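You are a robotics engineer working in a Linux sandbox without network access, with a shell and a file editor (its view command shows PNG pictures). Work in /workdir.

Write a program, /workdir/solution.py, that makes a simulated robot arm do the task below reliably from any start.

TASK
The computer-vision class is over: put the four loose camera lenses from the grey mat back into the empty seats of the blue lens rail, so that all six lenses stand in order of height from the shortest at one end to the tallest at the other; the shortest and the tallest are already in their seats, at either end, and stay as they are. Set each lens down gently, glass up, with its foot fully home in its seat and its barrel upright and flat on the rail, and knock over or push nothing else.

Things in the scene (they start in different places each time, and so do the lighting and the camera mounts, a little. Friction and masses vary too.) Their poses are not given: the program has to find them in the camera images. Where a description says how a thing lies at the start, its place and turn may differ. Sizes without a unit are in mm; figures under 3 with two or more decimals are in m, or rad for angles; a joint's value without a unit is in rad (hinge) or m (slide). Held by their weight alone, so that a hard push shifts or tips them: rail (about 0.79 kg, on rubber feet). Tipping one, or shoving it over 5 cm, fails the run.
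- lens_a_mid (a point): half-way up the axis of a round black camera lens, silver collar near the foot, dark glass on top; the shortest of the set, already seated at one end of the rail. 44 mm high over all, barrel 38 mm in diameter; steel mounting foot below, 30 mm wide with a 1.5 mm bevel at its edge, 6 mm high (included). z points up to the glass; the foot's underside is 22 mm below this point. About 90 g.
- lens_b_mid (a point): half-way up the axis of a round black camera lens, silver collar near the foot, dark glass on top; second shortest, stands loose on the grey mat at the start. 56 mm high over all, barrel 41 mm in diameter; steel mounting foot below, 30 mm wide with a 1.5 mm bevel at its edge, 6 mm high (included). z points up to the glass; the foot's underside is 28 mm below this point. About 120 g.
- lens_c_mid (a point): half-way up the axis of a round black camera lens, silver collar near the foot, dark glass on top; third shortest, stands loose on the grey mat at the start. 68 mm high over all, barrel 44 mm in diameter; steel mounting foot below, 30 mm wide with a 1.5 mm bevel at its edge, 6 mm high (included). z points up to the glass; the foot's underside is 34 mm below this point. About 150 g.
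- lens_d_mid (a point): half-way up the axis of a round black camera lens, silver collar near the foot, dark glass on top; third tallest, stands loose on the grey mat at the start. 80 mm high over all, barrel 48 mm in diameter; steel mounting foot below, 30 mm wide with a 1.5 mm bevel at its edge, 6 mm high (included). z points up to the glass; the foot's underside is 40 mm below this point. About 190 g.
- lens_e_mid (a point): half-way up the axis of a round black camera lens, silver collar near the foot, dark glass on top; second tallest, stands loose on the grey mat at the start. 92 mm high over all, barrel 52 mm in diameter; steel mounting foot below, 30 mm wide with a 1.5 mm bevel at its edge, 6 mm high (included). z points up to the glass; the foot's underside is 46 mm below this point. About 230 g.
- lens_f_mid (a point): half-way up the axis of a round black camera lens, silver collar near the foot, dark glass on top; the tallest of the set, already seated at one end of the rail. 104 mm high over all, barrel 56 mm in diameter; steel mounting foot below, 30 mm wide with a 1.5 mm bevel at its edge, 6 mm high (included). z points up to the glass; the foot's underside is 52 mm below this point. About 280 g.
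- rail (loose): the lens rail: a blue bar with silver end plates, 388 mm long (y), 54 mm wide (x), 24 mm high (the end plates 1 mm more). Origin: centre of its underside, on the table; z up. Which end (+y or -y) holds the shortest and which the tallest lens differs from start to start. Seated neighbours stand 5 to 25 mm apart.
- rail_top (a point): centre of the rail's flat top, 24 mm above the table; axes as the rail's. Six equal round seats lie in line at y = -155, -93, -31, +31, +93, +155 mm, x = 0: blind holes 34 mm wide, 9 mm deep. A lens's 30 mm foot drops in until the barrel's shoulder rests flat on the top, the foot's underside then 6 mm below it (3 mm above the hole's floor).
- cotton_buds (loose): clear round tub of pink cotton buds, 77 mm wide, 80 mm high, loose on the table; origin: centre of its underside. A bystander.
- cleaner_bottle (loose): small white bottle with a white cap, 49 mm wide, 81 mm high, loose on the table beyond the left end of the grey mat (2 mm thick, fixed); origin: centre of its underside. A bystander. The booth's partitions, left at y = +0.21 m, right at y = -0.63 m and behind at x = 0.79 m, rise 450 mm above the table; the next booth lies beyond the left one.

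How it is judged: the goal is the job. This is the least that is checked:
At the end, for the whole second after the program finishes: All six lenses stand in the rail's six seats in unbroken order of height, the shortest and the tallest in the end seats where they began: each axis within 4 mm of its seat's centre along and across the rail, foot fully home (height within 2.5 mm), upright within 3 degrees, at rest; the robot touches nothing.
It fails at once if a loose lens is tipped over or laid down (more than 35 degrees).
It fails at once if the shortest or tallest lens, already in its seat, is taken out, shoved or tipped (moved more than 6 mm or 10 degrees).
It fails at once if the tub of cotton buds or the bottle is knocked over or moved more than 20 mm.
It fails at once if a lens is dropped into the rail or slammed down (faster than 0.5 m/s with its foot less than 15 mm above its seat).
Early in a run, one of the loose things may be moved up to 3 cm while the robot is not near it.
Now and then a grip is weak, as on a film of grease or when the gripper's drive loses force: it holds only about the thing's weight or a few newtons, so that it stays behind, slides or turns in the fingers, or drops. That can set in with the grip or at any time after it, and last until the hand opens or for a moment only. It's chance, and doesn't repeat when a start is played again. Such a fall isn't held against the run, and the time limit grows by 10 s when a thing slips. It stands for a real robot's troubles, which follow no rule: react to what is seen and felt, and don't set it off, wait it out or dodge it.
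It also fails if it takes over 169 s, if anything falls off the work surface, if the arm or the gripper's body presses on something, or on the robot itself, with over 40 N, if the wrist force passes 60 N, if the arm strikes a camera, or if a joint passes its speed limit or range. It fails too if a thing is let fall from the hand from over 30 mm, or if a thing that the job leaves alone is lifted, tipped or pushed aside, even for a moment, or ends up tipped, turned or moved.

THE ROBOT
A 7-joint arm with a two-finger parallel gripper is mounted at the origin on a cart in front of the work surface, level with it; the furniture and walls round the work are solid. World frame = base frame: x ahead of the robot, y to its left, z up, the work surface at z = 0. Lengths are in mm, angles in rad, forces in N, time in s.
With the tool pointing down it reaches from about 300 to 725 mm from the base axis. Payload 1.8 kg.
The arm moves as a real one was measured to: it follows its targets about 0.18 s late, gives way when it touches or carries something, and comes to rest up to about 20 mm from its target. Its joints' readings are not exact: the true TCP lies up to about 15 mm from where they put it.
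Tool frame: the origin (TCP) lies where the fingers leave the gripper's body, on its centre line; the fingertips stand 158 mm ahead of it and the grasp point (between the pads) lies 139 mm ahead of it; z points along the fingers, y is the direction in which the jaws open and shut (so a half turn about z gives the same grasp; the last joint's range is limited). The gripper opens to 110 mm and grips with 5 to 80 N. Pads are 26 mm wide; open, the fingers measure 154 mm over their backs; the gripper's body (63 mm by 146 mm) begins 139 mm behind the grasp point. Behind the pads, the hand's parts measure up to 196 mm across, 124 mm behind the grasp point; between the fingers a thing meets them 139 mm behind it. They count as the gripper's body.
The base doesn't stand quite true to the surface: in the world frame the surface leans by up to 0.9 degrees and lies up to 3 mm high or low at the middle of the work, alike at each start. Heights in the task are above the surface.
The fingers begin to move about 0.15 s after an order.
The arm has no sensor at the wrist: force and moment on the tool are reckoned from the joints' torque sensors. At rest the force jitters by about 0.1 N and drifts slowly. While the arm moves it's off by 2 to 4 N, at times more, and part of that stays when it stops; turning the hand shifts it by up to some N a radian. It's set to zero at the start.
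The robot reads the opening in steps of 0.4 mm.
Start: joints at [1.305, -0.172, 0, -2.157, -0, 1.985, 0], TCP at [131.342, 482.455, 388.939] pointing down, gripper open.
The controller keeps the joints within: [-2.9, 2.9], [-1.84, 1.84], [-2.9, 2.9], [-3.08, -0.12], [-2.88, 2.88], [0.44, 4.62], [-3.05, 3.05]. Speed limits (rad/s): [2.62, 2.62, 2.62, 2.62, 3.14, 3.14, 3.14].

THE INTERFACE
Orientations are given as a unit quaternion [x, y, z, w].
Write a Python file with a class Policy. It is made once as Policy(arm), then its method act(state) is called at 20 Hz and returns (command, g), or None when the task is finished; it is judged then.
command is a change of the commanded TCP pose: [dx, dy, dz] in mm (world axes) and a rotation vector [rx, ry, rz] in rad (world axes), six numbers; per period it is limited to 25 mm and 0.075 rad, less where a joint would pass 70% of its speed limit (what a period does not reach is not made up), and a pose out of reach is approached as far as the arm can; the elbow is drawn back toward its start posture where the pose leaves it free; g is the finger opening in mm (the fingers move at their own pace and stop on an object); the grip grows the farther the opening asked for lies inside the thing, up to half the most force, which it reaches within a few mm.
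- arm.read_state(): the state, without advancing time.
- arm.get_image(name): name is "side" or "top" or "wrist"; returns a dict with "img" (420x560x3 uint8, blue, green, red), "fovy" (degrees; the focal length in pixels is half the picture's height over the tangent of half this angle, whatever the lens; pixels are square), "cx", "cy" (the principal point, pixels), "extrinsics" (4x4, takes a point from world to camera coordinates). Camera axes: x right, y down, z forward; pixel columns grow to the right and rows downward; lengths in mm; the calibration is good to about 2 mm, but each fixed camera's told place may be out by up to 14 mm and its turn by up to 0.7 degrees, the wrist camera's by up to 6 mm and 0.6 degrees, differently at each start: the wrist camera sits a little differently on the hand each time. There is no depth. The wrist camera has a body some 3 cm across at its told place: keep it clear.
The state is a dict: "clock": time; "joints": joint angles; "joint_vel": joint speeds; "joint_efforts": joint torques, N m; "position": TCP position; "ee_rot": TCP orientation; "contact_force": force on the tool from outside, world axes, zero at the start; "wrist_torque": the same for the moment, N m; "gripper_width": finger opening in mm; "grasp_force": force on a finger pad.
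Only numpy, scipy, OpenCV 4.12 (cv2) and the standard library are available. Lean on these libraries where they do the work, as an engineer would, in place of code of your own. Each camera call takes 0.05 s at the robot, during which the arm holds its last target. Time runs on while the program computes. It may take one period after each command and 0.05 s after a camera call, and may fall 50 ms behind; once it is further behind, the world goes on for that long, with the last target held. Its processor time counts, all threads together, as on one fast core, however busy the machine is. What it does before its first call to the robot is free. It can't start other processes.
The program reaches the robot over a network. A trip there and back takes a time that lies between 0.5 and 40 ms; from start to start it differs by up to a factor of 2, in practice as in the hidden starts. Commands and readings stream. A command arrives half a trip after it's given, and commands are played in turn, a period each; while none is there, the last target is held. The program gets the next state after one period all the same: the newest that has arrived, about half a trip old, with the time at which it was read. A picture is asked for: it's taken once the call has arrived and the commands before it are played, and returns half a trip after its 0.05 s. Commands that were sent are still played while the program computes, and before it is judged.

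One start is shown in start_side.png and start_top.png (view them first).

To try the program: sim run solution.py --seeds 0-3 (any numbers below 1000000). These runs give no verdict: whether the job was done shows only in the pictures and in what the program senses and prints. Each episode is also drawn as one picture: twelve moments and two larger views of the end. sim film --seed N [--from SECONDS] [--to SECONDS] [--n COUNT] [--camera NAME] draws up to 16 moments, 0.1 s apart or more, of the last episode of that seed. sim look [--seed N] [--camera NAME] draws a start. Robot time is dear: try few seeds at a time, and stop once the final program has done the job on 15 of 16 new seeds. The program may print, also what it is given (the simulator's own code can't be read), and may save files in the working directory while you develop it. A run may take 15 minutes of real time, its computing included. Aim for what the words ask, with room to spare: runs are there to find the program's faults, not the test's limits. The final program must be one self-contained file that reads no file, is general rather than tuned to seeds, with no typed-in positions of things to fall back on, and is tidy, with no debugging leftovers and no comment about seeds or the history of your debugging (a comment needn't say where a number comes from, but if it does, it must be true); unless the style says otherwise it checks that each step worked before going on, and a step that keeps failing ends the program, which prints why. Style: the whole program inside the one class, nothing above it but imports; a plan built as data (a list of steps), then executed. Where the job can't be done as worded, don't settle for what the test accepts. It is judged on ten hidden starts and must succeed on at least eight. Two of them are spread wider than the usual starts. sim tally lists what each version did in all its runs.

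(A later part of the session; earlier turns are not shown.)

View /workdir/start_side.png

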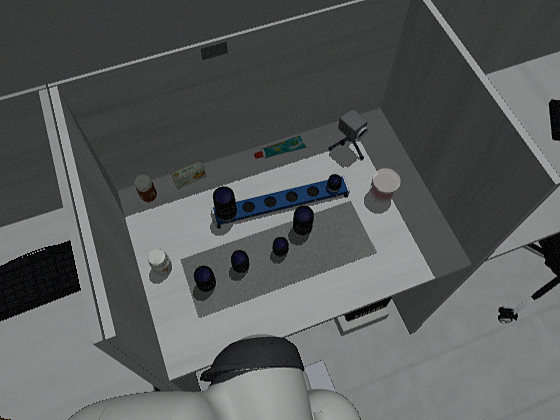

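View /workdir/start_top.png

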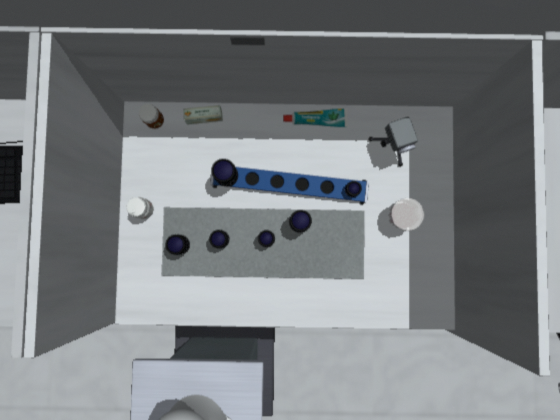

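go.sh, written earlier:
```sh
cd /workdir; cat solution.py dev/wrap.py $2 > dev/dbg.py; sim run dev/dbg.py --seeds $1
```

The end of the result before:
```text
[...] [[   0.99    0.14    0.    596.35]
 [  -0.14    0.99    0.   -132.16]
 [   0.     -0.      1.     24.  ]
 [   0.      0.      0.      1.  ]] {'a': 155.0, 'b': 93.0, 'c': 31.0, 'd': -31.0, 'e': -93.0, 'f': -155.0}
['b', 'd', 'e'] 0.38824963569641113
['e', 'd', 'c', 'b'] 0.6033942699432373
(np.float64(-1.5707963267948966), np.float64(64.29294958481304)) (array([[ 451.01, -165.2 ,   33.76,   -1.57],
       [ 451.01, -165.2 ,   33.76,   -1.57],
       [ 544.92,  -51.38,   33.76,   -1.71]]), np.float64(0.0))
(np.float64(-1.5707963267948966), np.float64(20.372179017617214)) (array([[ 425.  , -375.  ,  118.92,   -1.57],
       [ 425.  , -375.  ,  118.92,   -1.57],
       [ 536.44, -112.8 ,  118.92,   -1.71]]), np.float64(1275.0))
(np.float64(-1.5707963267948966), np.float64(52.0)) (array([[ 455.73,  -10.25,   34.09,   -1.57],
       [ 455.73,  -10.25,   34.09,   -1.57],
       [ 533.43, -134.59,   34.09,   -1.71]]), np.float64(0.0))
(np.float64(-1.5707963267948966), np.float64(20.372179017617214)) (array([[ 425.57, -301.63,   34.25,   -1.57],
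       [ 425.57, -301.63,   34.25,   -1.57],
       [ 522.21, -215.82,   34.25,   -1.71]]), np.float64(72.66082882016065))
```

```bash
cd /workdir; bash dev/go.sh 2
cat > dev/show.py <<'E'
import sys,pickle,glob,numpy as np,cv2,os
np.set_printoptions(precision=2,suppress=True,linewidth=190)
from scipy.spatial.transform import Rotation as Ro
fn=sys.argv[1]; L=pickle.load(open('/workdir/dev/logs/%s.pk'%fn,'rb'))
sel=sys.argv[2:] 
if not sel or sel[0]=='t':
  t0,t1=(float(sel[1]),float(sel[2])) if sel else (0,999)
  for f in L['fits']:
    if t0<=f['t']<=t1:
      d=np.linalg.inv(f['guess'])@f['pose'];h=np.linalg.inv(f['hand'])@f['pose']
      print('%5.1f pic%3d %-12s %-6s q%.2f n%3d cpu%.0f'%(f['t'],f['pic'],f['tag'],f['kind'],f['quality'],f['count'],f['cpu']*1e3),'d',d[:3,3],np.degrees(Ro.from_matrix(d[:3,:3]).as_rotvec()),'sw',f['swell'],'at',f['pose'][:3,3],'inhand' ,h[:3,3])
else:
  O=[]
  for k in map(int,sel):
    o=cv2.resize((255*(L['pics'][k]['p']['img']/255.)**.65).astype(np.uint8),None,fx=1.4,fy=1.4)
    for f in L['fits']:
        if f['pic']==k and f['reaches']!=(6,4,3):
            for p in f['pix']:
                x,y=np.round(p*1.4+.2).astype(int)
                if 0<=x<784 and 0<=y<588:o[y,x]=(0,255,0)
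    cv2.putText(o,'%d %s'%(k,L['pics'][k]['tag']),(5,580),0,.6,(0,255,255));O.append(o)
  if len(O)%2:O.append(O[0]*0)
  cv2.imwrite('/workdir/dev/a.png',np.vstack([np.hstack(O[i:i+2]) for i in range(0,len(O),2)]))
E
python3 dev/show.py $(ls -t dev/logs | head -1 | cut -d. -f1) | head -90
```

```text
seed 2: ran (70.43 s, 0.53 s of it while the program computed)
  peaks (forces smoothed over 0.04 s; joint_speed as a share of its limit): {'wrist_N': 17.5, 'joint_speed': 0.34}
  printed:
    order ['e', 'd', 'c', 'b'] rail [ 591.68 -139.3    20.67] fix [-0.19 -3.85  3.07 -0.22 -0.29 -0.21]
    21.3 s: insert e failed: the lens slipped in the fingers
    23.8 e low: foot [-1.25 -3.21 -0.19] Fmax [2.93 2.78 6.8 ]   high route 138.8412929794165 1650.0
    33.6 s: carry e failed: the lens slipped in the fingers
      setting it down: the lens isn't seen where it was gripped
    42.1 s: grasp e failed: it is as wide as lens d
    50.5 s: grasp e failed: it is as wide as lens c
    59.7 s: grasp e failed: the hand met something
    63.6 s: grasp e failed: the hand met something
    67.7 s: grasp e failed: the hand met something
    Stopped: grasp e keeps failing: the hand met something
    log /workdir/dev/logs/2208538.pk
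seed 2 drawn, picture: /workdir/pics/film_4_2.png
1 run
  0.1 pic  0 calibrate    finger q1.00 n104 cpu31 d [-2.27 -1.15  3.47] [-0.33 -0.22 -0.14] sw [-0.25] at [131.72 479.48 248.95] inhand [-2.27 -1.15  3.47]
  6.4 pic  1 survey       barrel q0.93 n112 cpu30 d [-0.44  0.62 -0.  ] [-0.01  0.01  0.  ] sw [-0.78 -0.47] at [451.76 -15.74  -0.  ] inhand [   3.8   139.82 -480.02]
  6.4 pic  1 survey       barrel q0.81 n112 cpu36 d [ 0.01 -1.13 -0.  ] [-0.03  0.    0.  ] sw [-2.65 -1.1 ] at [ 415.27 -381.08   -0.  ] inhand [ -29.23 -225.85 -480.6 ]
  6.4 pic  1 survey       barrel q0.93 n112 cpu44 d [ 1.47 -0.99 -0.  ] [-0.03 -0.02  0.  ] sw [0.51 1.84] at [ 419.06 -308.56   -0.  ] inhand [ -26.13 -153.3  -480.47]
  6.4 pic  1 survey       barrel q0.92 n112 cpu36 d [-0.08  0.78 -0.  ] [-0.02  0.02 -0.  ] sw [-3.29 -2.04] at [ 449.25 -171.32   -0.  ] inhand [   2.76  -15.77 -480.34]
  6.4 pic  1 survey       barrel q0.59 n112 cpu56 d [-0.06  0.03 -0.  ] [-0.    0.01  0.  ] sw [-3.56 -3.79] at [609.34   5.9   -0.  ] inhand [ 161.16  162.96 -480.81]
  6.4 pic  1 survey       barrel q0.89 n112 cpu43 d [-5.94  2.57  0.  ] [ 0.    0.03 -0.  ] sw [2.48 3.85] at [ 572.11 -297.96    0.  ] inhand [ 126.81 -141.24 -481.25]
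  6.4 pic  1 survey       seat   q1.00 n251 cpu24 d [-1.44  0.62 -3.33] [ 0.08 -0.03 -1.02] sw [-1.26 -1.53] at [ 591.68 -139.3    20.67] inhand [ 144.99   17.55 -460.35]
  6.4 pic  1 survey       barrel q1.00 n112 cpu32 d [-0.11  0.23  0.15] [-0.57  0.16 -0.  ] sw [-0.84  0.21] at [ 446.23 -171.99   -1.18] inhand [  -0.27  -16.47 -481.51]
  6.4 pic  1 survey       barrel q1.00 n112 cpu36 d [ 0.6  -1.3  -0.15] [-0.36 -0.23  0.  ] sw [-1.    0.17] at [ 413.51 -385.93   -1.48] inhand [ -30.95 -230.71 -482.08]
  6.4 pic  1 survey       barrel q0.93 n112 cpu32 d [-0.49  0.42  0.16] [-0.15  0.06  0.  ] sw [-0.79 -0.43] at [451.57 -15.6   -1.17] inhand [   3.59  139.96 -481.19]
  6.4 pic  1 survey       barrel q0.96 n112 cpu38 d [ 0.78 -2.86 -0.35] [-1.06  0.07 -0.  ] sw [-0.99  0.42] at [ 420.17 -307.98   -1.68] inhand [ -25.04 -152.7  -482.16]
  9.6 pic  2 approach e   seat   q0.92 n 36 cpu32 d [-2.23  6.07  1.61] [ 0.01 -0.06  0.93] sw [-0.96  0.  ] at [ 590.34 -132.98   22.29] inhand [-177.29  171.11 -142.17]
  9.6 pic  2 approach e   barrel q0.86 n112 cpu44 d [-1.67  0.71 -2.13] [-0.03 -0.4   0.  ] sw [-1.55 -0.43] at [ 446.18 -165.62   -3.31] inhand [-143.8    27.18 -167.93]
  9.6 pic  2 approach e   barrel q0.95 n 96 cpu32 d [ 0.46 -0.68  0.51] [-0.05 -0.01 -0.  ] sw [-0.98  0.28] at [ 417.2  -377.97   -0.98] inhand [  68.73   -0.48 -166.02]
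  9.6 pic  2 approach e   barrel q0.79 n112 cpu36 d [ 1.47 -0.2   0.4 ] [ 0.09 -0.78  0.  ] sw [-0.88 -0.01] at [ 422.74 -301.07   -1.28] inhand [  -8.21    4.58 -166.17]
 12.7 pic  3 grasp e      barrel q0.71 n112 cpu52 d [-3.14  1.34 -4.88] [ 0.1  -0.38 -0.  ] sw [-0.98  0.42] at [ 424.08 -298.     -6.2 ] inhand [ -4.53  -2.89 -63.41]
 15.2 pic  4 grasp e      barrel q0.72 n112 cpu40 d [ 0.23  0.3  -1.77] [-0.07 -0.82  0.  ] sw [-1.08  1.08] at [ 424.37 -298.28   -7.97] inhand [  0.57   0.36 -57.56]
 15.5 pic  5 carry e      barrel q0.71 n112 cpu44 d [ 0.    0.01 -0.32] [-0.1  -0.08  0.  ] sw [-1.04  1.19] at [ 426.1  -300.26   -6.74] inhand [  0.58   0.37 -57.88]
 15.8 pic  6 carry e      barrel q0.71 n112 cpu36 d [-0.12 -0.   -0.77] [-0.1  -0.22  0.  ] sw [-1.1  1.3] at [ 429.84 -305.33    1.48] inhand [  0.48   0.36 -58.33]
 16.1 pic  7 carry e      barrel q0.71 n112 cpu32 d [ 0.01  0.03 -0.33] [-0.1  -0.19  0.  ] sw [-1.06  1.21] at [ 426.73 -304.03   16.77] inhand [  0.59   0.39 -57.89]
 16.4 pic  8 carry e      barrel q0.71 n112 cpu32 d [-0.09  0.07 -0.22] [-0.04  0.05  0.  ] sw [-1.02  1.02] at [ 425.63 -302.22   29.46] inhand [  0.48   0.43 -57.79]
 16.8 pic  9 carry e      barrel q0.66 n108 cpu40 d [-0.14  0.08 -1.03] [-0.13 -0.22  0.  ] sw [-1.09  1.29] at [ 420.84 -292.01   25.33] inhand [  0.47   0.44 -58.6 ]
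 17.1 pic 10 carry e      barrel q0.69 n100 cpu40 d [-0.18  0.17 -1.22] [ 0.1  -0.22  0.  ] sw [-1.08  1.19] at [ 432.32 -285.46   28.83] inhand [  0.43   0.53 -58.79]
 17.4 pic 11 carry e      barrel q0.69 n 93 cpu53 d [0.09 0.11 1.44] [0.02 0.39 0.  ] sw [-0.93  0.51] at [ 449.62 -271.18   31.43] inhand [  0.61   0.47 -56.12]
 17.7 pic 12 carry e      barrel q0.72 n 94 cpu32 d [ 0.13  0.07 -0.1 ] [ 0.05 -0.24  0.  ] sw [-1.07  1.21] at [ 474.74 -250.93   28.24] inhand [  0.7    0.43 -57.66]
 18.1 pic 13 carry e      barrel q0.72 n109 cpu32 d [ 0.09  0.12 -0.19] [-0.09 -0.26  0.  ] sw [-1.04  1.08] at [ 496.87 -235.5    28.1 ] inhand [  0.67   0.48 -57.75]
 18.4 pic 14 carry e      barrel q0.71 n112 cpu40 d [ 0.01 -0.01 -0.55] [-0.13 -0.31  0.  ] sw [-1.09  1.07] at [ 511.7  -224.5    28.56] inhand [  0.6    0.35 -58.11]
 19.1 pic 15 insert e     barrel q0.68 n112 cpu44 d [ 0.06  0.01 -0.82] [-0.15 -0.48  0.  ] sw [-1.14  1.38] at [ 515.81 -221.57   29.93] inhand [  0.66   0.37 -58.38]
 19.1 pic 15 insert e     seat   q0.80 n 59 cpu32 d [ 1.51 13.23 -2.35] [-0.39 -0.05  1.07] sw [-0.65 -0.04] at [ 595.07 -126.42   18.34] inhand [-104.33   65.27  -73.62]
 19.4 pic 16 insert e     barrel q0.67 n112 cpu48 d [-0.17 -0.06 -0.66] [-0.03 -0.03  0.  ] sw [-1.12  1.32] at [ 515.99 -221.62   29.41] inhand [  0.52   0.31 -59.05]
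 19.7 pic 17 insert e     barrel q0.71 n112 cpu40 d [-0.06 -0.01 -0.07] [ 0.06 -0.01  0.  ] sw [-1.13  1.35] at [ 521.34 -219.47   29.73] inhand [  0.6    0.35 -58.46]
 20.0 pic 18 insert e     barrel q0.69 n112 cpu48 d [ 0.02 -0.04 -0.33] [ 0.01 -0.08  0.  ] sw [-1.11  1.3 ] at [ 533.3  -219.41   27.98] inhand [  0.69   0.33 -58.71]
 20.3 pic 19 insert e     barrel q0.70 n110 cpu44 d [-0.01 -0.11 -0.38] [-0.08 -0.1   0.  ] sw [-1.19  1.4 ] at [ 547.47 -219.99   28.68] inhand [  0.67   0.26 -58.76]
 20.7 pic 20 insert e     barrel q0.68 n100 cpu36 d [-0.14 -0.17 -0.38] [-0.17 -0.02  0.  ] sw [-1.2   1.33] at [ 562.2  -218.04   28.84] inhand [  0.54   0.2  -58.77]
 21.0 pic 21 insert e     barrel q0.64 n 94 cpu39 d [0.76 0.27 0.59] [ 0.17 -0.28 -0.  ] sw [-1.17  1.22] at [ 574.2  -220.38   29.61] inhand [  1.39   0.64 -57.76]
 21.3 pic 22 insert e     barrel q0.68 n 94 cpu48 d [3.31 0.47 4.39] [ 0.53 -0.59 -0.  ] sw [-0.92  0.4 ] at [ 582.45 -222.13   33.46] inhand [  3.77   0.85 -53.85]
 21.5 pic 23 recover e    barrel q0.73 n 92 cpu44 d [1.72 0.23 5.68] [0.41 0.8  0.  ] sw [-0.72 -0.14] at [ 584.12 -224.65   36.67] inhand [  2.14   0.61 -52.63]
 27.1 pic 24 approach e   seat   q0.98 n193 cpu32 d [-0.23  2.64 -8.69] [ 0.78  0.01 -0.43] sw [-0.99 -1.57] at [ 595.17 -123.82    9.64] inhand [-102.68    2.02 -162.45]
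 27.1 pic 24 approach e   barrel q0.88 n112 cpu32 d [ 0.76 -1.54 -1.06] [-0.63 -0.82  0.  ] sw [-0.62 -0.13] at [ 418.13 -379.15   -2.03] inhand [ 152.88 -174.79 -172.25]
 27.1 pic 24 approach e   barrel q0.86 n 95 cpu28 d [ 2.35  0.32 -1.01] [-0.   -0.59  0.  ] sw [-1.07  0.28] at [ 581.27 -222.45   11.65] inhand [  -4.02  -11.66 -160.93]
 29.9 pic 25 grasp e      barrel q0.78 n 88 cpu56 d [-0.68  0.23 -1.12] [ 0.06 -1.22  0.  ] sw [-0.96  0.  ] at [ 581.5  -221.78   10.53] inhand [ -4.25  -8.05 -64.03]
 32.2 pic 26 grasp e      barrel q0.66 n 89 cpu47 d [ 1.21  0.87 -2.15] [-0.35 -1.65  0.  ] sw [-1.25  0.74] at [ 582.38 -223.05    8.42] inhand [ -0.03  -0.36 -59.97]
 32.6 pic 27 carry e      barrel q0.64 n 89 cpu36 d [0.85 0.09 0.21] [ 0.02 -0.39 -0.  ] sw [-1.1   0.69] at [ 582.45 -223.88    8.67] inhand [  0.8   -0.26 -59.71]
 33.0 pic 28 carry e      barrel q0.65 n 89 cpu36 d [ 0.62  0.16 -0.46] [ 0.04 -0.54 -0.  ] sw [-1.21  1.05] at [ 582.65 -223.75    8.25] inhand [  0.62  -0.19 -60.4 ]
 33.3 pic 29 carry e      barrel q0.63 n 89 cpu40 d [ 0.86 -0.07 -3.31] [-0.07 -0.52 -0.  ] sw [-1.21  0.55] at [ 583.74 -224.21    9.69] inhand [  1.02  -0.45 -63.23]
 33.6 pic 30 carry e      barrel q0.76 n 91 cpu44 d [ -0.09   0.14 -10.89] [ 0.26  1.74 -0.  ] sw [-1.32 -0.85] at [ 583.8  -223.21   15.45] inhand [  0.5   -0.29 -70.85]
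 33.8 pic 31 recover e    barrel q0.42 n 93 cpu56 d [-0.91  0.53 -8.31] [ 0.48  3.06 -0.  ] sw [-1.24 -0.53] at [ 582.49 -221.49   21.64] inhand [ -0.46   0.12 -68.32]
 36.8 pic 32 approach e   seat   q0.99 n161 cpu36 d [ -0.37   4.51 -10.83] [ 0.9  -0.   -0.41] sw [-0.83 -1.44] at [ 595.27 -121.96    7.49] inhand [ -97.24   19.41 -149.38]
 36.8 pic 32 approach e   barrel q0.91 n100 cpu28 d [ 1.98 -1.   -0.77] [-0.66 -0.91 -0.  ] sw [-0.51 -0.14] at [ 417.59 -379.38   -2.81] inhand [ 160.04 -158.44 -160.14]
 36.8 pic 32 approach e   barrel q0.74 n 94 cpu40 d [-0.82  0.56 -8.04] [ 0.3  -0.28  0.  ] sw [-1.8  -0.92] at [ 579.67 -223.93   22.26] inhand [   4.62    3.53 -134.18]
 39.5 pic 33 grasp e      barrel q0.82 n 90 cpu48 d [-2.43  0.59 -9.76] [-0.19 -1.33  0.  ] sw [-1.18 -0.15] at [ 580.32 -221.55   12.49] inhand [ -6.    -9.37 -74.62]
 44.9 pic 34 approach e   seat   q0.80 n193 cpu44 d [2.14 0.71 2.42] [ 0.2   0.32 -0.17] sw [-0.83 -1.53] at [ 597.28 -125.97   20.76] inhand [ 113.19  145.25 -140.37]
 44.9 pic 34 approach e   barrel q0.84 n112 cpu40 d [ 1.09  0.37 -1.  ] [ 0.16 -0.7  -0.  ] sw [-1.05 -0.14] at [ 450.75 -161.06   -4.31] inhand [ 147.92   -1.4  -165.26]
 44.9 pic 34 approach e   barrel q0.76 n112 cpu48 d [ -5.07   1.79 -12.3 ] [0.63 0.8  0.  ] sw [-2.5  -2.78] at [454.44  -2.59 -13.47] inhand [ -10.55    2.66 -174.35]
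 48.2 pic 35 grasp e      barrel q0.82 n112 cpu36 d [-10.5    0.43 -17.02] [0.18 0.29 0.  ] sw [-1.03 -1.62] at [455.14   8.14 -30.34] inhand [-14.07  -0.37 -73.29]
 55.4 pic 36 approach e   seat   q0.00 n  4 cpu4 d [ 0. -0.  0.] [ 0. -0. -0.] sw [-1.  0.] at [ 595.07 -126.42   18.34] inhand [-243.45  175.33 -144.78]
 55.4 pic 36 approach e   barrel q0.72 n 29 cpu44 d [-11.28  -0.16   0.92] [-0.01  0.02  0.  ] sw [-1.13  0.  ] at [ 445.64 -166.59   -3.39] inhand [-205.24   25.32 -165.93]
 55.4 pic 36 approach e   barrel q0.98 n112 cpu40 d [ -7.47   1.36 -20.26] [ 0.3   1.34 -0.  ] sw [-3.94 -4.02] at [ 417.05 -376.71  -23.06] inhand [   4.57   -6.25 -184.24]
 58.6 pic 37 grasp e      barrel q0.64 n112 cpu48 d [-15.82   3.27 -32.53] [-0.05  0.57  0.  ] sw [-1.55 -2.33] at [ 420.42 -360.12  -55.2 ] inhand [-15.92  -0.52 -88.46]
 61.6 pic 38 approach e   seat   q0.89 n 18 cpu35 d [-2.86 -2.92 -1.17] [ 0.13 -0.02 -0.04] sw [-0.9  0. ] at [ 591.87 -128.97   17.19] inhand [-233.29  169.36 -144.38]
 61.6 pic 38 approach e   barrel q0.94 n 31 cpu36 d [-8.94  0.3   1.58] [ 0.02 -0.05  0.  ] sw [-0.8  0. ] at [ 445.95 -163.44   -2.74] inhand [-198.63   23.47 -164.18]
 61.6 pic 38 approach e   barrel q0.76 n112 cpu44 d [-1.63 -0.22 -5.04] [ 0.12  0.3  -0.  ] sw [-1.62 -2.  ] at [ 417.91 -370.95  -60.24] inhand [   8.83   -4.33 -221.97]
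 65.8 pic 39 approach e   seat   q0.00 n  3 cpu4 d [ 0. -0.  0.] [ 0. -0. -0.] sw [-1.  0.] at [ 595.07 -126.42   18.34] inhand [-243.13  180.69 -140.99]
 65.8 pic 39 approach e   barrel q0.57 n 30 cpu36 d [-11.98  -0.1    1.22] [-0.01  0.01  0.  ] sw [-1.05  0.  ] at [ 445.26 -166.53   -3.09] inhand [-203.08   31.03 -163.52]
 65.8 pic 39 approach e   barrel q0.80 n112 cpu41 d [-1.77  0.34 -4.52] [-0.    0.35  0.  ] sw [-1.54 -1.77] at [ 418.17 -368.65  -64.76] inhand [  -0.8     4.29 -224.83]
```

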